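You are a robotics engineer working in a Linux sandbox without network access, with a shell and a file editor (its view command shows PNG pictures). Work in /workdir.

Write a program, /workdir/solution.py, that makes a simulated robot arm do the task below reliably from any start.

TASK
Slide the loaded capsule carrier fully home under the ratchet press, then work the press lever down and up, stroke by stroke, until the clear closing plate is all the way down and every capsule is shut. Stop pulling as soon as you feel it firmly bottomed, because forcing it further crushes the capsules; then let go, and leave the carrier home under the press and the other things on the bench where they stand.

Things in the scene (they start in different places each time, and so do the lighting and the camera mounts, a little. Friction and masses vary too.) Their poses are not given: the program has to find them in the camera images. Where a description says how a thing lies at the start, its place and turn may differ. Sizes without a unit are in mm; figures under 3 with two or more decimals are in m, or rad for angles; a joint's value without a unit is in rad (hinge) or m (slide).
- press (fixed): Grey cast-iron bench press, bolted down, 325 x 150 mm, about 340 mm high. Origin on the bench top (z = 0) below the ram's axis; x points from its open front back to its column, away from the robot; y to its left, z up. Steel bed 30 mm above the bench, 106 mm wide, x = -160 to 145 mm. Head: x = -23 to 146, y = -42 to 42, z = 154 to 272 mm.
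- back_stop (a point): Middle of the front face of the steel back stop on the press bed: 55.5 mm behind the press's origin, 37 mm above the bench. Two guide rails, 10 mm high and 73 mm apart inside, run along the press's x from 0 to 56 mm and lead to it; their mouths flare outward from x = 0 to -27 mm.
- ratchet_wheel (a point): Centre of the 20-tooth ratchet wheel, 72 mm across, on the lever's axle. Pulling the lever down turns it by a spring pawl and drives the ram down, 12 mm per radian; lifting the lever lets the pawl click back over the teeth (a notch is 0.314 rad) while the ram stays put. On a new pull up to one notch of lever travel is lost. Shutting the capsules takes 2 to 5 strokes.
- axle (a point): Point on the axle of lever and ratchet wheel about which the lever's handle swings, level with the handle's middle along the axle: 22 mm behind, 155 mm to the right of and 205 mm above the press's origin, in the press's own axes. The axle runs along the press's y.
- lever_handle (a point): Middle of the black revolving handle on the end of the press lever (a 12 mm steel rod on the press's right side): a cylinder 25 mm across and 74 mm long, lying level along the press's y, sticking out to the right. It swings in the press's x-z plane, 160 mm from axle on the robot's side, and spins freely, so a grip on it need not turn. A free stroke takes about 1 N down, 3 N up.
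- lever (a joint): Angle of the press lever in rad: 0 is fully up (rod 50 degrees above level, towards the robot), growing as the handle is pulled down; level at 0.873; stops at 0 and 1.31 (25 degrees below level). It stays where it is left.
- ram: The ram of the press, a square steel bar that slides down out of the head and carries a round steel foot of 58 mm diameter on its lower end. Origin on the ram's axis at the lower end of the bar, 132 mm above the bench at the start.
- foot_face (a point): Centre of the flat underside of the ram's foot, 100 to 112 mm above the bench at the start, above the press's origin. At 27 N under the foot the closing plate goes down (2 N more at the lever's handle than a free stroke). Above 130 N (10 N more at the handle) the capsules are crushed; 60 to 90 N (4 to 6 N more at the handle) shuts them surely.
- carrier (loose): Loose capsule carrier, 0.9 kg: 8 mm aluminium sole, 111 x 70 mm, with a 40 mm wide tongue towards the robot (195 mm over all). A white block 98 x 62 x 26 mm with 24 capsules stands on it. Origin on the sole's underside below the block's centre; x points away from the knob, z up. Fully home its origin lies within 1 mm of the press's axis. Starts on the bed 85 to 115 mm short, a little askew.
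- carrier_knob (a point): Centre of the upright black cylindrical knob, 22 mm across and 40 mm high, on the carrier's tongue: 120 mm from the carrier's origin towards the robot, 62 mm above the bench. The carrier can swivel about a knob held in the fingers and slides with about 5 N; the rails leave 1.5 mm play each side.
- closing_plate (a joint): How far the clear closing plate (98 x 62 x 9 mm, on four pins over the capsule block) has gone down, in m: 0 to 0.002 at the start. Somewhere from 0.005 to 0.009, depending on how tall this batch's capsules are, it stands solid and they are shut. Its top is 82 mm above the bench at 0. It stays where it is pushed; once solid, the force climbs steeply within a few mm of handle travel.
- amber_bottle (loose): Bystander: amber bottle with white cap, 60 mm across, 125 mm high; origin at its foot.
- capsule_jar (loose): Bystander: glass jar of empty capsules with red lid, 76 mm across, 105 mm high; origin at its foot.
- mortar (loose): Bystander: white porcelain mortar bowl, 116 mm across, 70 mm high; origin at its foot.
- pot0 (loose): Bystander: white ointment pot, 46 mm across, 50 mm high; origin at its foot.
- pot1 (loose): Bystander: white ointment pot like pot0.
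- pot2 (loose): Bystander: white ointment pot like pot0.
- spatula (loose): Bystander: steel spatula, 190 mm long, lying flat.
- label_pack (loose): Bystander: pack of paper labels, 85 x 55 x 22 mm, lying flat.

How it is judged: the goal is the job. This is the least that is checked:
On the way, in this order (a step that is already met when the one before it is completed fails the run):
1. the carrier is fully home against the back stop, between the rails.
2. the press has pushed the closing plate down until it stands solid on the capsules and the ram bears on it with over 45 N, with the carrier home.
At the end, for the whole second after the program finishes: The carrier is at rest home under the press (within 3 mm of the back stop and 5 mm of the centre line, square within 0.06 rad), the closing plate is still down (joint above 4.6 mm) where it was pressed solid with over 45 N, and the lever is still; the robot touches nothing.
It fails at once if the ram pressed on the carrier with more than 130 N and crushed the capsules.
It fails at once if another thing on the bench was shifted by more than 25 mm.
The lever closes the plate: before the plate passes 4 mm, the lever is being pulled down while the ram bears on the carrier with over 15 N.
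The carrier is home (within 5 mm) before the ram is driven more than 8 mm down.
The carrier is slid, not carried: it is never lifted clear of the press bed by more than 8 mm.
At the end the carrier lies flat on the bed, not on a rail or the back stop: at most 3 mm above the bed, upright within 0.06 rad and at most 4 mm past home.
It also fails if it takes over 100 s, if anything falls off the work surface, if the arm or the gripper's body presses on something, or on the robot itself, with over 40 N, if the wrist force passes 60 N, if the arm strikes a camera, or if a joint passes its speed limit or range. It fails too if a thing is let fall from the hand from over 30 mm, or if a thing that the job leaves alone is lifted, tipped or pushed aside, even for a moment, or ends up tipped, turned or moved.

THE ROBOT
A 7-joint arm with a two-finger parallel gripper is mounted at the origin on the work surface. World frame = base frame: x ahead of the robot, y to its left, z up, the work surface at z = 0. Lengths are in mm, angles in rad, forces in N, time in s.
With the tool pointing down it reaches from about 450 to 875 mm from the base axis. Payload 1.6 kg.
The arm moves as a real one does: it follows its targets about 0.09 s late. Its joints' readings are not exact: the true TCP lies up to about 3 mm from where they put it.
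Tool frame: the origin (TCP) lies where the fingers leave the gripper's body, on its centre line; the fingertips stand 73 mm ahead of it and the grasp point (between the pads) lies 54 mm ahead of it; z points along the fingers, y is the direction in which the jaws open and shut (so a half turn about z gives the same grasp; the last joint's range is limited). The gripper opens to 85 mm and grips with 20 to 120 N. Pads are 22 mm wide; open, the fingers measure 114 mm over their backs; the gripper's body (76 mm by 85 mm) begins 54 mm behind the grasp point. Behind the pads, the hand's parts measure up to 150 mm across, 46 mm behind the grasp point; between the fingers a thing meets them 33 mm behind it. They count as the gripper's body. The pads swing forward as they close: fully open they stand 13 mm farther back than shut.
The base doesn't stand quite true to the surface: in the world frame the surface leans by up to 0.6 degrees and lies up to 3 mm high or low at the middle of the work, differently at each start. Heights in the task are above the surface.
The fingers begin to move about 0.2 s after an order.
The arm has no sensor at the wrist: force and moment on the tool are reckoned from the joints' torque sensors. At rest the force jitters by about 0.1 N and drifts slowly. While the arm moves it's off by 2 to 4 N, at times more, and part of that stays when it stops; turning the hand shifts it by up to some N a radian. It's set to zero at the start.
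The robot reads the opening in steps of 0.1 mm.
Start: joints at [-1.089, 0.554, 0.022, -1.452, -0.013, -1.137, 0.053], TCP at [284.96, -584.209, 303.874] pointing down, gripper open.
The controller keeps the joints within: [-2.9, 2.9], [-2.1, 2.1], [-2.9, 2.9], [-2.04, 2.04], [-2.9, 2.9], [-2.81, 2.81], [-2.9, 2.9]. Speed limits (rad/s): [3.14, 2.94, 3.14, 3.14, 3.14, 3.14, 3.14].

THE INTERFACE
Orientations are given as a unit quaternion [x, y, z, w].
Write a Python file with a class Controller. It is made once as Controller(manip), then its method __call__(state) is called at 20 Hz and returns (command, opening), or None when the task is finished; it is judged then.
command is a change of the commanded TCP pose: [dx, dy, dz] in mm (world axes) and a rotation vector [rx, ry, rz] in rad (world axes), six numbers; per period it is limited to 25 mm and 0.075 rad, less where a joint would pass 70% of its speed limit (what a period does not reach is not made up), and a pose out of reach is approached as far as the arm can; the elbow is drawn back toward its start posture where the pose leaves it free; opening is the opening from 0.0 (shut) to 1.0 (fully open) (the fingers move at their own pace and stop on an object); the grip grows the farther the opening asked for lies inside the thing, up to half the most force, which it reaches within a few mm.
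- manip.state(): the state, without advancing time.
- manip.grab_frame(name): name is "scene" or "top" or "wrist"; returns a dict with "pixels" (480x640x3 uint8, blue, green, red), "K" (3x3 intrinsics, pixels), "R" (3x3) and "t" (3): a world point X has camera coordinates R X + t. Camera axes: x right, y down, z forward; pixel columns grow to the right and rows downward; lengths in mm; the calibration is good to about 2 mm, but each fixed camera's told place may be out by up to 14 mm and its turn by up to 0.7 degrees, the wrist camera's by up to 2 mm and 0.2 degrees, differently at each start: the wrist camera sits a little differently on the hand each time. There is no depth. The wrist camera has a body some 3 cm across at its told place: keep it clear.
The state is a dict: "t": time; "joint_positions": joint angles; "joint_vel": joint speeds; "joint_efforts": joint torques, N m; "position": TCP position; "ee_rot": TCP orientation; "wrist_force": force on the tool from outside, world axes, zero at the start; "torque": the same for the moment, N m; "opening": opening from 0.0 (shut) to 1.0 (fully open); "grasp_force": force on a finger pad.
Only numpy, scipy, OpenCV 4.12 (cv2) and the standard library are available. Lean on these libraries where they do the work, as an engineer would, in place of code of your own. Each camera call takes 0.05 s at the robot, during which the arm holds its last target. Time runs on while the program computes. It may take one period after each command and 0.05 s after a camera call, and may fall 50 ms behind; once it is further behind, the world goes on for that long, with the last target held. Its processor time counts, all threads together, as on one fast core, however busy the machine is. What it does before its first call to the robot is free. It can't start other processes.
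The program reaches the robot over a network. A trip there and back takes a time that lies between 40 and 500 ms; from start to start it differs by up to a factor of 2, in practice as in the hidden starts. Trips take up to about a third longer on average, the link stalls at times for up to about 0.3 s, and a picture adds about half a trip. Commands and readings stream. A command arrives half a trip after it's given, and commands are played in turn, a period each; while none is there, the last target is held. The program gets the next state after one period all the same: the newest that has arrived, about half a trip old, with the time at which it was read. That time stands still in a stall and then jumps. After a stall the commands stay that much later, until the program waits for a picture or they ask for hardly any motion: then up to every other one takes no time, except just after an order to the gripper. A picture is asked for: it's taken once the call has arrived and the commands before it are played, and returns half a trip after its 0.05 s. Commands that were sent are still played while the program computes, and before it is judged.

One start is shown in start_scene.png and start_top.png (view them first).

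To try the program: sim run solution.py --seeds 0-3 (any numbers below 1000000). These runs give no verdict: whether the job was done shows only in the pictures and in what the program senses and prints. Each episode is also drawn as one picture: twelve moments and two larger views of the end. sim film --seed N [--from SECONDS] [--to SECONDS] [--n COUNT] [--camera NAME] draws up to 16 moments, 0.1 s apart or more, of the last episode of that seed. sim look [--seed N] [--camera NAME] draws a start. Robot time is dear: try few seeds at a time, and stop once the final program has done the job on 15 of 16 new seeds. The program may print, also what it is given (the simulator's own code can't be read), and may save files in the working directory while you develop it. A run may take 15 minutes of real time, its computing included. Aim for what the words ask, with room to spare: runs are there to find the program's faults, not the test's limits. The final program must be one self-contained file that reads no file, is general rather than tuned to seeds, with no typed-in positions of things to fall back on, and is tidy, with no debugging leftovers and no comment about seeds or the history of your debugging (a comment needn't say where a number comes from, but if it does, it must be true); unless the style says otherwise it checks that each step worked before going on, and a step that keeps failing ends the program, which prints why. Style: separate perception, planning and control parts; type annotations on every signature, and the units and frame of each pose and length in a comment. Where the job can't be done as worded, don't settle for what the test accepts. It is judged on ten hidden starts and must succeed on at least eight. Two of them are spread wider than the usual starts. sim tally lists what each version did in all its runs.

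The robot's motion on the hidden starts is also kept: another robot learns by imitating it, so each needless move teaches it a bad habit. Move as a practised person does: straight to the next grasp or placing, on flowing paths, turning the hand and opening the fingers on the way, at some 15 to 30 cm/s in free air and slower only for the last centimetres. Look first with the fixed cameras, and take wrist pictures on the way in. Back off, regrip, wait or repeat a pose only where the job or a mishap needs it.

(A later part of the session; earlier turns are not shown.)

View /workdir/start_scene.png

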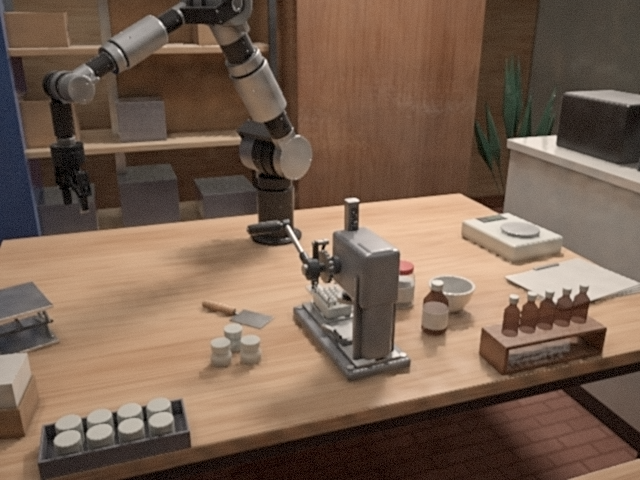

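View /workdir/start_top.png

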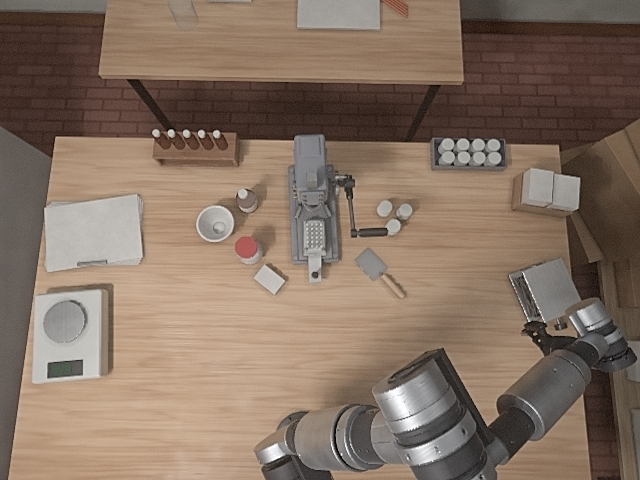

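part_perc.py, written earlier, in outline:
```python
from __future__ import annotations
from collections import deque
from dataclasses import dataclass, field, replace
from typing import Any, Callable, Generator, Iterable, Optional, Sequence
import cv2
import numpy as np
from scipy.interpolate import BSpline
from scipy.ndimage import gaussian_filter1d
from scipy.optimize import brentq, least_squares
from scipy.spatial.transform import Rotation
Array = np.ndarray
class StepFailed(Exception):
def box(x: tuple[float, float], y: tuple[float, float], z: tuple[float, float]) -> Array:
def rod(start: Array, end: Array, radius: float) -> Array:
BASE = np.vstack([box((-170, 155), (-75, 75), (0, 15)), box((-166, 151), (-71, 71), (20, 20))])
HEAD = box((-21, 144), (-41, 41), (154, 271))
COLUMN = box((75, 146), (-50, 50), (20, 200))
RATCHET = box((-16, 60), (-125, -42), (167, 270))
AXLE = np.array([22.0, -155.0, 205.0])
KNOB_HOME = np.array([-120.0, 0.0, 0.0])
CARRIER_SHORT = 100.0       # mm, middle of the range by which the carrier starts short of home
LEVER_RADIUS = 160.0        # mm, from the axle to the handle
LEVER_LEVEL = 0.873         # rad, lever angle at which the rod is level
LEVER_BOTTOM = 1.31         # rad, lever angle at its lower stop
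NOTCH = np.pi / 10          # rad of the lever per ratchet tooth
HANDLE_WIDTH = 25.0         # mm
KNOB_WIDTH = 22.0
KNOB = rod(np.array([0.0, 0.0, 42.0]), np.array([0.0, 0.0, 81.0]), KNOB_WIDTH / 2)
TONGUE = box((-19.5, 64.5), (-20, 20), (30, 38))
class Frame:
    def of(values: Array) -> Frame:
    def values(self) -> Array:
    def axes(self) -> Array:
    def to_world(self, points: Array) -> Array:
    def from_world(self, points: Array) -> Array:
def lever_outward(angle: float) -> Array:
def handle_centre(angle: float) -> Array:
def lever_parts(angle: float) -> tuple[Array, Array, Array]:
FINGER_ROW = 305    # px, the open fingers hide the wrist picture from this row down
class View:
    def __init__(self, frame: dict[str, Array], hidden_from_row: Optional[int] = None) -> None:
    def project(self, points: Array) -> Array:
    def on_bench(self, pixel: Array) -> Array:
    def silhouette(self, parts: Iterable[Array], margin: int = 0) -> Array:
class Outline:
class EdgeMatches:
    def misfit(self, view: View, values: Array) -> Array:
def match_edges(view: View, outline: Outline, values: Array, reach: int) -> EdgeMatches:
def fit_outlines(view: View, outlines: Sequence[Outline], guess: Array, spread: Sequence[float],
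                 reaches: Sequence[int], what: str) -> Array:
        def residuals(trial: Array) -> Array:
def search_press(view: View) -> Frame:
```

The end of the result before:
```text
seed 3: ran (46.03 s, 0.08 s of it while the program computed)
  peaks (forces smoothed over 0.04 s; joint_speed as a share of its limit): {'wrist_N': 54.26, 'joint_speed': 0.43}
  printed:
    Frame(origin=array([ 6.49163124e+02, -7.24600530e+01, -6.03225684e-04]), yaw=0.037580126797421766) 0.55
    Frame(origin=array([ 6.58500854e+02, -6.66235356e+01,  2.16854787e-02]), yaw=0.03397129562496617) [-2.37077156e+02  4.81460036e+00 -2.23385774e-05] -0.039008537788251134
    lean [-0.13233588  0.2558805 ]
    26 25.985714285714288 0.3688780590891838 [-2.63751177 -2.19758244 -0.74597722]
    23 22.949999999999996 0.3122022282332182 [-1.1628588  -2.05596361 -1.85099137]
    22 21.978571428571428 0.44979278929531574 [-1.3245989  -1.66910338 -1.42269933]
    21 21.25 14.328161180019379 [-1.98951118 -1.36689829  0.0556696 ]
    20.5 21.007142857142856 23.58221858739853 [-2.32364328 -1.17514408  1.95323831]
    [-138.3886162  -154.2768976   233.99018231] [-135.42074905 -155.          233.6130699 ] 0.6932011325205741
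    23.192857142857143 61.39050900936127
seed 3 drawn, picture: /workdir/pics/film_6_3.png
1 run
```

```bash
cd /workdir; cat > an.py <<'E'
import pickle,glob,sys
from part_perc import *
np.set_printoptions(precision=1,suppress=True,linewidth=200,sign=' ',floatmode='fixed')
def load(i=-1,pat='data/e_*.log'):
    fn=sorted(glob.glob(pat))[i] if isinstance(i,int) else i
    L=[]
    with open(fn,'rb') as f:
        while True:
            try:L.append(pickle.load(f))
            except EOFError:break
    return L,pickle.load(open(fn[:-3]+'pkl','rb'))
def gp(s): return s['position']+Rotation.from_quat(s['ee_rot']).apply([0,0,54])
def plot(rows,fn,w=1800,h=260):
    O=[]
    for name,series in rows:
        im=np.full((h,w,3),255,np.uint8)
        xs=np.concatenate([np.asarray(s[0],float) for s in series]);ys=np.concatenate([np.asarray(s[1],float) for s in series])
        x0,x1,y0,y1=xs.min(),xs.max(),ys.min(),ys.max()
        if isinstance(name,tuple): name,y0,y1=name
        def tk(a,b,n):
            r=(b-a)/n+1e-9;e=10**np.floor(np.log10(r));st=e*min([1,2,5,10],key=lambda k:abs(k*e-r));return np.arange(np.ceil(a/st)*st,b,st)
        X=lambda x:50+(np.asarray(x)-x0)/(x1-x0+1e-9)*(w-60);Y=lambda y:h-20-(np.asarray(y)-y0)/(y1-y0+1e-9)*(h-30)
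        for x in tk(x0,x1,25): cv2.line(im,(int(X(x)),0),(int(X(x)),h-20),(225,)*3);cv2.putText(im,'%.4g'%x,(int(X(x))-10,h-5),0,.4,(0,0,0))
        for y in tk(y0,y1,h/28): cv2.line(im,(50,int(Y(y))),(w,int(Y(y))),(225,)*3);cv2.putText(im,'%.4g'%y,(2,int(Y(y))+4),0,.4,(0,0,0))
        for s,c in zip(series,[(0,0,220),(0,150,0),(220,0,0),(0,140,220),(180,0,180),(0,0,0),(150,150,0)]*9): cv2.polylines(im,[np.c_[X(s[0]),Y(s[1])].astype(np.int32)],False,c,1,cv2.LINE_AA)
        cv2.putText(im,name,(60,20),0,.6,(0,0,0));O.append(im)
    cv2.imwrite(fn,np.vstack(O))
if __name__=='__main__':
    L,D=load();P=Frame.of(D['x']['press'])
    t=np.array([s['t'] for s in L]);F=np.array([s['wrist_force'] for s in L])@P.axes;G=P.from_world(np.array([gp(s) for s in L]));C=P.from_world(np.array([s['cmd'][:3] for s in L]))
    for s,g,c,f in zip(L,G,C,F):
        if s['tag'] in('slide','seat','rel'): print(s['tag'],'%.2f'%s['t'],c,g,f,'%.1f %.1f'%(s['grasp_force'],s['opening']*85),s['joint_positions'][[3,6]]*100)
    q=np.array([s['q'] for s in L]);qa=LEVER_LEVEL-np.arctan2(G[:,2]-205,22-G[:,0])
    ft=np.array([f@lever_outward(a-np.pi/2) for f,a in zip(F,qa)]);fr=np.array([f@lever_outward(a) for f,a in zip(F,qa)])
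    m=np.array([s['tag'] in('grip','down','lift','end') for s in L]);c=P.from_world(np.array([s['c'] for s in L]));m2=m&(q>0)
    plot([('q',[(t[m],q[m]),(t[m],qa[m])]),('ft',[(t[m],ft[m])]),('fr fy',[(t[m],fr[m]),(t[m],F[m,1])]),('c',[(t[m2],c[m2,0]-22),(t[m2],c[m2,2]-205)]),('r',[(t[m2],np.hypot(*(G-AXLE)[m2][:,[0,2]].T)),(t[m2],np.hypot(*(C-AXLE)[m2][:,[0,2]].T))])],'s.png',h=300)
    I=[D['fr'][k]['pixels'] for k in ('A','g0','g1','g2','g3','B','h0','top')]
    cv2.imwrite('t.png',np.vstack([np.hstack(I[:4]),np.hstack(I[4:])]))
E
python3 an.py
```

View /workdir/t.png

View /workdir/s.png

View /workdir/pics/film_6_3.png

```text
slide 7.65 [-236.4    4.6   69.0] [-237.1    4.4   69.9] [-2.4 -1.1  2.0] 23.6 21.0 [-200.6  269.0]
slide 7.97 [-234.4    4.1   69.0] [-237.1    4.4   69.9] [-2.3 -1.0  1.9] 23.6 21.0 [-200.6  269.0]
slide 8.03 [-231.1    3.3   69.0] [-237.1    4.4   69.9] [-2.4 -1.1  2.0] 23.6 21.0 [-200.6  269.0]
slide 8.07 [-227.4    2.5   69.0] [-237.1    4.4   69.9] [-2.3 -1.0  2.0] 23.6 21.0 [-200.6  269.0]
slide 8.12 [-223.8    1.7   69.0] [-237.1    4.4   69.9] [-2.8 -1.4  0.3] 23.5 21.0 [-200.6  269.0]
slide 8.18 [-220.0    1.1   69.0] [-236.8    4.4   69.9] [-3.0 -3.2 -2.4] 23.4 21.0 [-200.6  268.8]
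slide 8.21 [-216.3    0.6   69.0] [-236.0    4.1   69.9] [-4.2 -3.1 -0.3] 23.6 21.0 [-200.6  268.4]
slide 8.27 [-212.5    0.2   69.0] [-233.2    3.3   69.9] [-2.8 -3.0  2.0] 23.7 21.0 [-200.6  267.4]
slide 8.33 [-208.6    0.0   69.0] [-228.2    2.4   70.0] [-3.2 -4.2 -1.0] 23.5 21.0 [-200.6  265.9]
slide 8.37 [-204.8   -0.0   69.0] [-225.5    1.9   70.0] [-3.6 -2.4  0.3] 23.6 21.0 [-200.6  265.1]
slide 8.43 [-201.0   -0.0   69.0] [-220.3    1.1   70.1] [-3.4 -2.0 -1.4] 23.4 21.0 [-200.7  263.4]
slide 8.48 [-197.2    0.0   69.0] [-216.7    0.4   70.1] [-3.4 -2.1 -2.0] 23.4 21.0 [-200.7  262.3]
slide 8.52 [-193.4    0.0   69.0] [-214.2    0.1   70.1] [-2.6 -2.6 -2.2] 23.4 21.0 [-200.7  261.5]
slide 8.57 [-189.5   -0.0   69.0] [-210.0   -0.5   70.1] [-2.2 -2.5 -0.8] 23.5 21.0 [-200.7  260.2]
slide 8.62 [-185.7   -0.0   69.0] [-206.2   -0.7   70.1] [-4.5 -2.7  1.1] 23.6 21.0 [-200.8  259.2]
slide 8.68 [-181.7    0.0   69.0] [-201.8   -0.8   70.1] [-4.4 -3.1  2.4] 23.7 21.0 [-200.8  258.0]
slide 8.73 [-177.3    0.0   69.0] [-197.9   -0.8   70.1] [-4.9 -1.3  2.1] 23.8 21.0 [-200.8  257.0]
slide 8.77 [-172.9    0.0   69.0] [-195.3   -0.8   70.1] [-3.6 -3.9  2.7] 23.8 21.0 [-200.8  256.3]
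slide 8.83 [-168.5    0.0   69.0] [-190.2   -0.7   70.1] [-4.3 -2.7  3.8] 23.9 21.0 [-200.8  254.8]
slide 8.88 [-164.1   -0.0   69.0] [-187.0   -0.7   70.1] [-5.5 -3.5  4.5] 23.9 21.0 [-200.8  253.9]
slide 8.91 [-159.8    0.0   69.0] [-184.5   -0.7   70.1] [-6.4 -3.0  2.9] 23.8 21.0 [-200.8  253.2]
slide 9.22 [-155.4   -0.0   69.0] [-163.5   -0.6   70.2] [-5.4 -2.6  6.3] 24.5 21.0 [-199.0  249.7]
slide 9.28 [-151.0   -0.0   69.0] [-163.6   -0.6   70.2] [-4.8 -3.3  4.6] 24.3 21.0 [-199.0  249.7]
slide 9.32 [-146.6    0.0   69.0] [-163.6   -0.6   70.2] [-4.8 -3.1  4.5] 24.3 21.0 [-199.0  249.7]
slide 9.38 [-142.2   -0.0   69.0] [-162.9   -0.5   70.2] [-5.6 -3.1 -4.7] 23.5 21.0 [-198.8  249.7]
slide 9.41 [-137.8   -0.0   69.0] [-161.2   -0.5   70.3] [-3.4 -3.7 -5.4] 23.4 21.0 [-198.4  249.7]
slide 9.47 [-133.4   -0.0   69.0] [-156.2   -0.5   70.3] [-3.8 -3.5 -2.5] 23.6 21.0 [-197.3  249.7]
slide 9.51 [-129.4   -0.0   69.0] [-152.3   -0.5   70.3] [-2.5 -3.2  2.0] 24.1 21.0 [-196.4  249.7]
slide 9.56 [-126.9   -0.0   69.0] [-147.8   -0.5   70.3] [-4.0 -4.4  4.8] 24.4 21.0 [-195.3  249.9]
slide 9.62 [-126.0    0.0   69.0] [-142.6   -0.6   70.3] [-5.1 -3.6  8.1] 24.6 21.0 [-194.0  250.0]
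seat 9.66 [-125.5    0.0   69.0] [-139.0   -0.5   70.4] [-5.2 -2.4  9.3] 24.7 21.0 [-193.1  250.1]
seat 9.94 [-125.0   -0.0   69.0] [-125.3   -0.7   70.5] [-7.2 -2.6 14.7] 25.3 21.0 [-189.6  250.6]
seat 10.00 [-124.5   -0.0   69.0] [-125.3   -0.7   70.5] [-7.3 -2.5 14.6] 25.3 21.0 [-189.5  250.6]
seat 10.03 [-124.0   -0.0   69.0] [-125.4   -0.7   70.4] [-7.2 -2.5 14.6] 25.3 21.0 [-189.6  250.6]
seat 10.09 [-123.5   -0.0   69.0] [-125.3   -0.7   70.5] [-7.1 -2.5 14.1] 25.3 21.0 [-189.6  250.6]
seat 10.16 [-123.0   -0.0   69.0] [-125.3   -0.7   70.5] [-7.5 -3.1 11.4] 24.9 21.0 [-189.5  250.6]
seat 10.21 [-122.5   -0.0   69.0] [-125.3   -0.7   70.5] [-9.4 -3.3 13.3] 25.2 21.0 [-189.4  250.6]
seat 10.23 [-122.0   -0.0   69.0] [-125.3   -0.7   70.5] [-10.1  -3.9  14.3] 25.3 21.0 [-189.4  250.6]
seat 10.30 [-121.5   -0.0   69.0] [-125.3   -0.7   70.5] [-11.9  -4.1  16.3] 25.6 21.0 [-189.2  250.6]
seat 10.36 [-121.0   -0.0   69.0] [-125.2   -0.7   70.5] [-13.7  -4.3  17.8] 25.8 21.0 [-189.1  250.6]
seat 10.41 [-120.5   -0.0   69.0] [-125.2   -0.7   70.4] [-15.2  -3.1  18.7] 26.0 21.0 [-189.0  250.6]
seat 10.46 [-120.0   -0.0   69.0] [-125.2   -0.7   70.4] [-17.4  -2.0  20.6] 26.2 21.0 [-188.9  250.6]
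seat 10.51 [-119.5   -0.0   69.0] [-125.1   -0.7   70.4] [-18.3  -1.3  22.7] 26.5 21.0 [-188.8  250.6]
seat 10.54 [-119.0   -0.0   69.0] [-125.2   -0.7   70.4] [-18.6  -0.3  23.5] 26.6 21.0 [-188.7  250.6]
seat 10.61 [-118.5   -0.0   69.0] [-125.1   -0.8   70.4] [-20.0   0.9  24.8] 26.9 21.0 [-188.6  250.6]
seat 10.65 [-118.0   -0.0   69.0] [-125.1   -0.8   70.4] [-21.1   0.4  25.3] 27.0 21.0 [-188.5  250.6]
seat 10.68 [-117.5   -0.0   69.0] [-125.1   -0.8   70.4] [-21.6   0.4  25.9] 27.2 21.0 [-188.5  250.6]
seat 10.74 [-117.0   -0.0   69.0] [-125.1   -0.8   70.4] [-22.6   0.3  27.7] 27.4 21.0 [-188.3  250.6]
seat 10.78 [-116.5   -0.0   69.0] [-125.0   -0.7   70.4] [-23.8   0.6  28.9] 27.6 21.0 [-188.3  250.6]
seat 10.84 [-116.0   -0.0   69.0] [-125.0   -0.7   70.3] [-25.3   0.8  29.1] 27.6 21.0 [-188.1  250.6]
seat 10.89 [-115.5   -0.0   69.0] [-125.0   -0.7   70.3] [-26.2   1.2  32.0] 28.0 21.0 [-188.0  250.6]
seat 10.95 [-115.0   -0.0   69.0] [-125.0   -0.7   70.3] [-27.7   1.8  32.8] 28.2 21.0 [-187.9  250.6]
seat 10.99 [-114.5   -0.0   69.0] [-124.9   -0.8   70.3] [-28.3   1.8  34.1] 28.4 21.0 [-187.8  250.6]
seat 11.04 [-114.0   -0.0   69.0] [-124.9   -0.8   70.2] [-29.5   1.4  35.0] 28.6 21.0 [-187.7  250.6]
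seat 11.08 [-114.0   -0.0   69.0] [-124.9   -0.7   70.2] [-30.0   2.0  35.9] 28.8 21.0 [-187.7  250.6]
seat 11.08 [-114.0   -0.0   69.0] [-124.9   -0.7   70.2] [-30.0   2.0  35.9] 28.8 21.0 [-187.7  250.6]
seat 11.19 [-114.0   -0.0   69.0] [-124.8   -0.8   70.2] [-32.8   2.4  38.6] 29.3 21.0 [-187.4  250.6]
seat 11.23 [-114.0   -0.0   69.0] [-124.8   -0.8   70.2] [-33.9   1.6  39.7] 29.5 21.0 [-187.4  250.6]
seat 11.30 [-114.0   -0.0   69.0] [-124.8   -0.7   70.1] [-34.4   1.3  39.3] 29.6 21.0 [-187.3  250.6]
seat 11.33 [-114.0   -0.0   69.0] [-124.8   -0.7   70.1] [-34.6   2.3  38.3] 29.6 21.0 [-187.2  250.6]
rel 11.40 [-114.0   -0.0   69.0] [-124.8   -0.7   70.1] [-35.3   2.1  40.0] 29.8 21.0 [-187.2  250.6]
rel 11.69 [-114.0   -0.0   69.0] [-124.8   -0.7   70.1] [-35.4   2.4  38.7] 29.7 21.0 [-187.2  250.6]
rel 11.73 [-114.0   -0.0   69.0] [-124.7   -0.7   70.1] [-35.4   2.4  38.7] 29.7 21.0 [-187.2  250.6]
rel 11.80 [-114.0   -0.0   69.0] [-124.8   -0.7   70.1] [-35.4   2.4  38.7] 29.7 21.0 [-187.2  250.6]
rel 11.84 [-114.0   -0.0   69.0] [-124.8   -0.8   70.1] [-35.4   2.4  38.6] 29.7 21.0 [-187.2  250.6]
rel 11.89 [-114.0   -0.0   69.0] [-124.8   -0.7   70.1] [-35.4   2.4  38.6] 29.7 21.0 [-187.2  250.5]
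rel 11.95 [-114.0   -0.0   69.0] [-124.8   -0.7   70.1] [-34.5   2.4  37.9] 29.6 21.0 [-187.2  250.5]
rel 11.99 [-114.0   -0.0   69.0] [-122.9   -0.7   69.9] [-10.0   0.2  -3.0] 3.8 23.4 [-187.1  250.5]
rel 12.03 [-114.0   -0.0   69.0] [-117.6   -1.0   69.7] [-3.5 -1.3 -2.9] 1.0 29.4 [-186.8  250.5]
rel 12.09 [-114.0   -0.0   69.0] [-113.0   -1.6   70.0] [ 0.5 -3.2 -2.5] 0.0 37.9 [-186.4  250.5]
```

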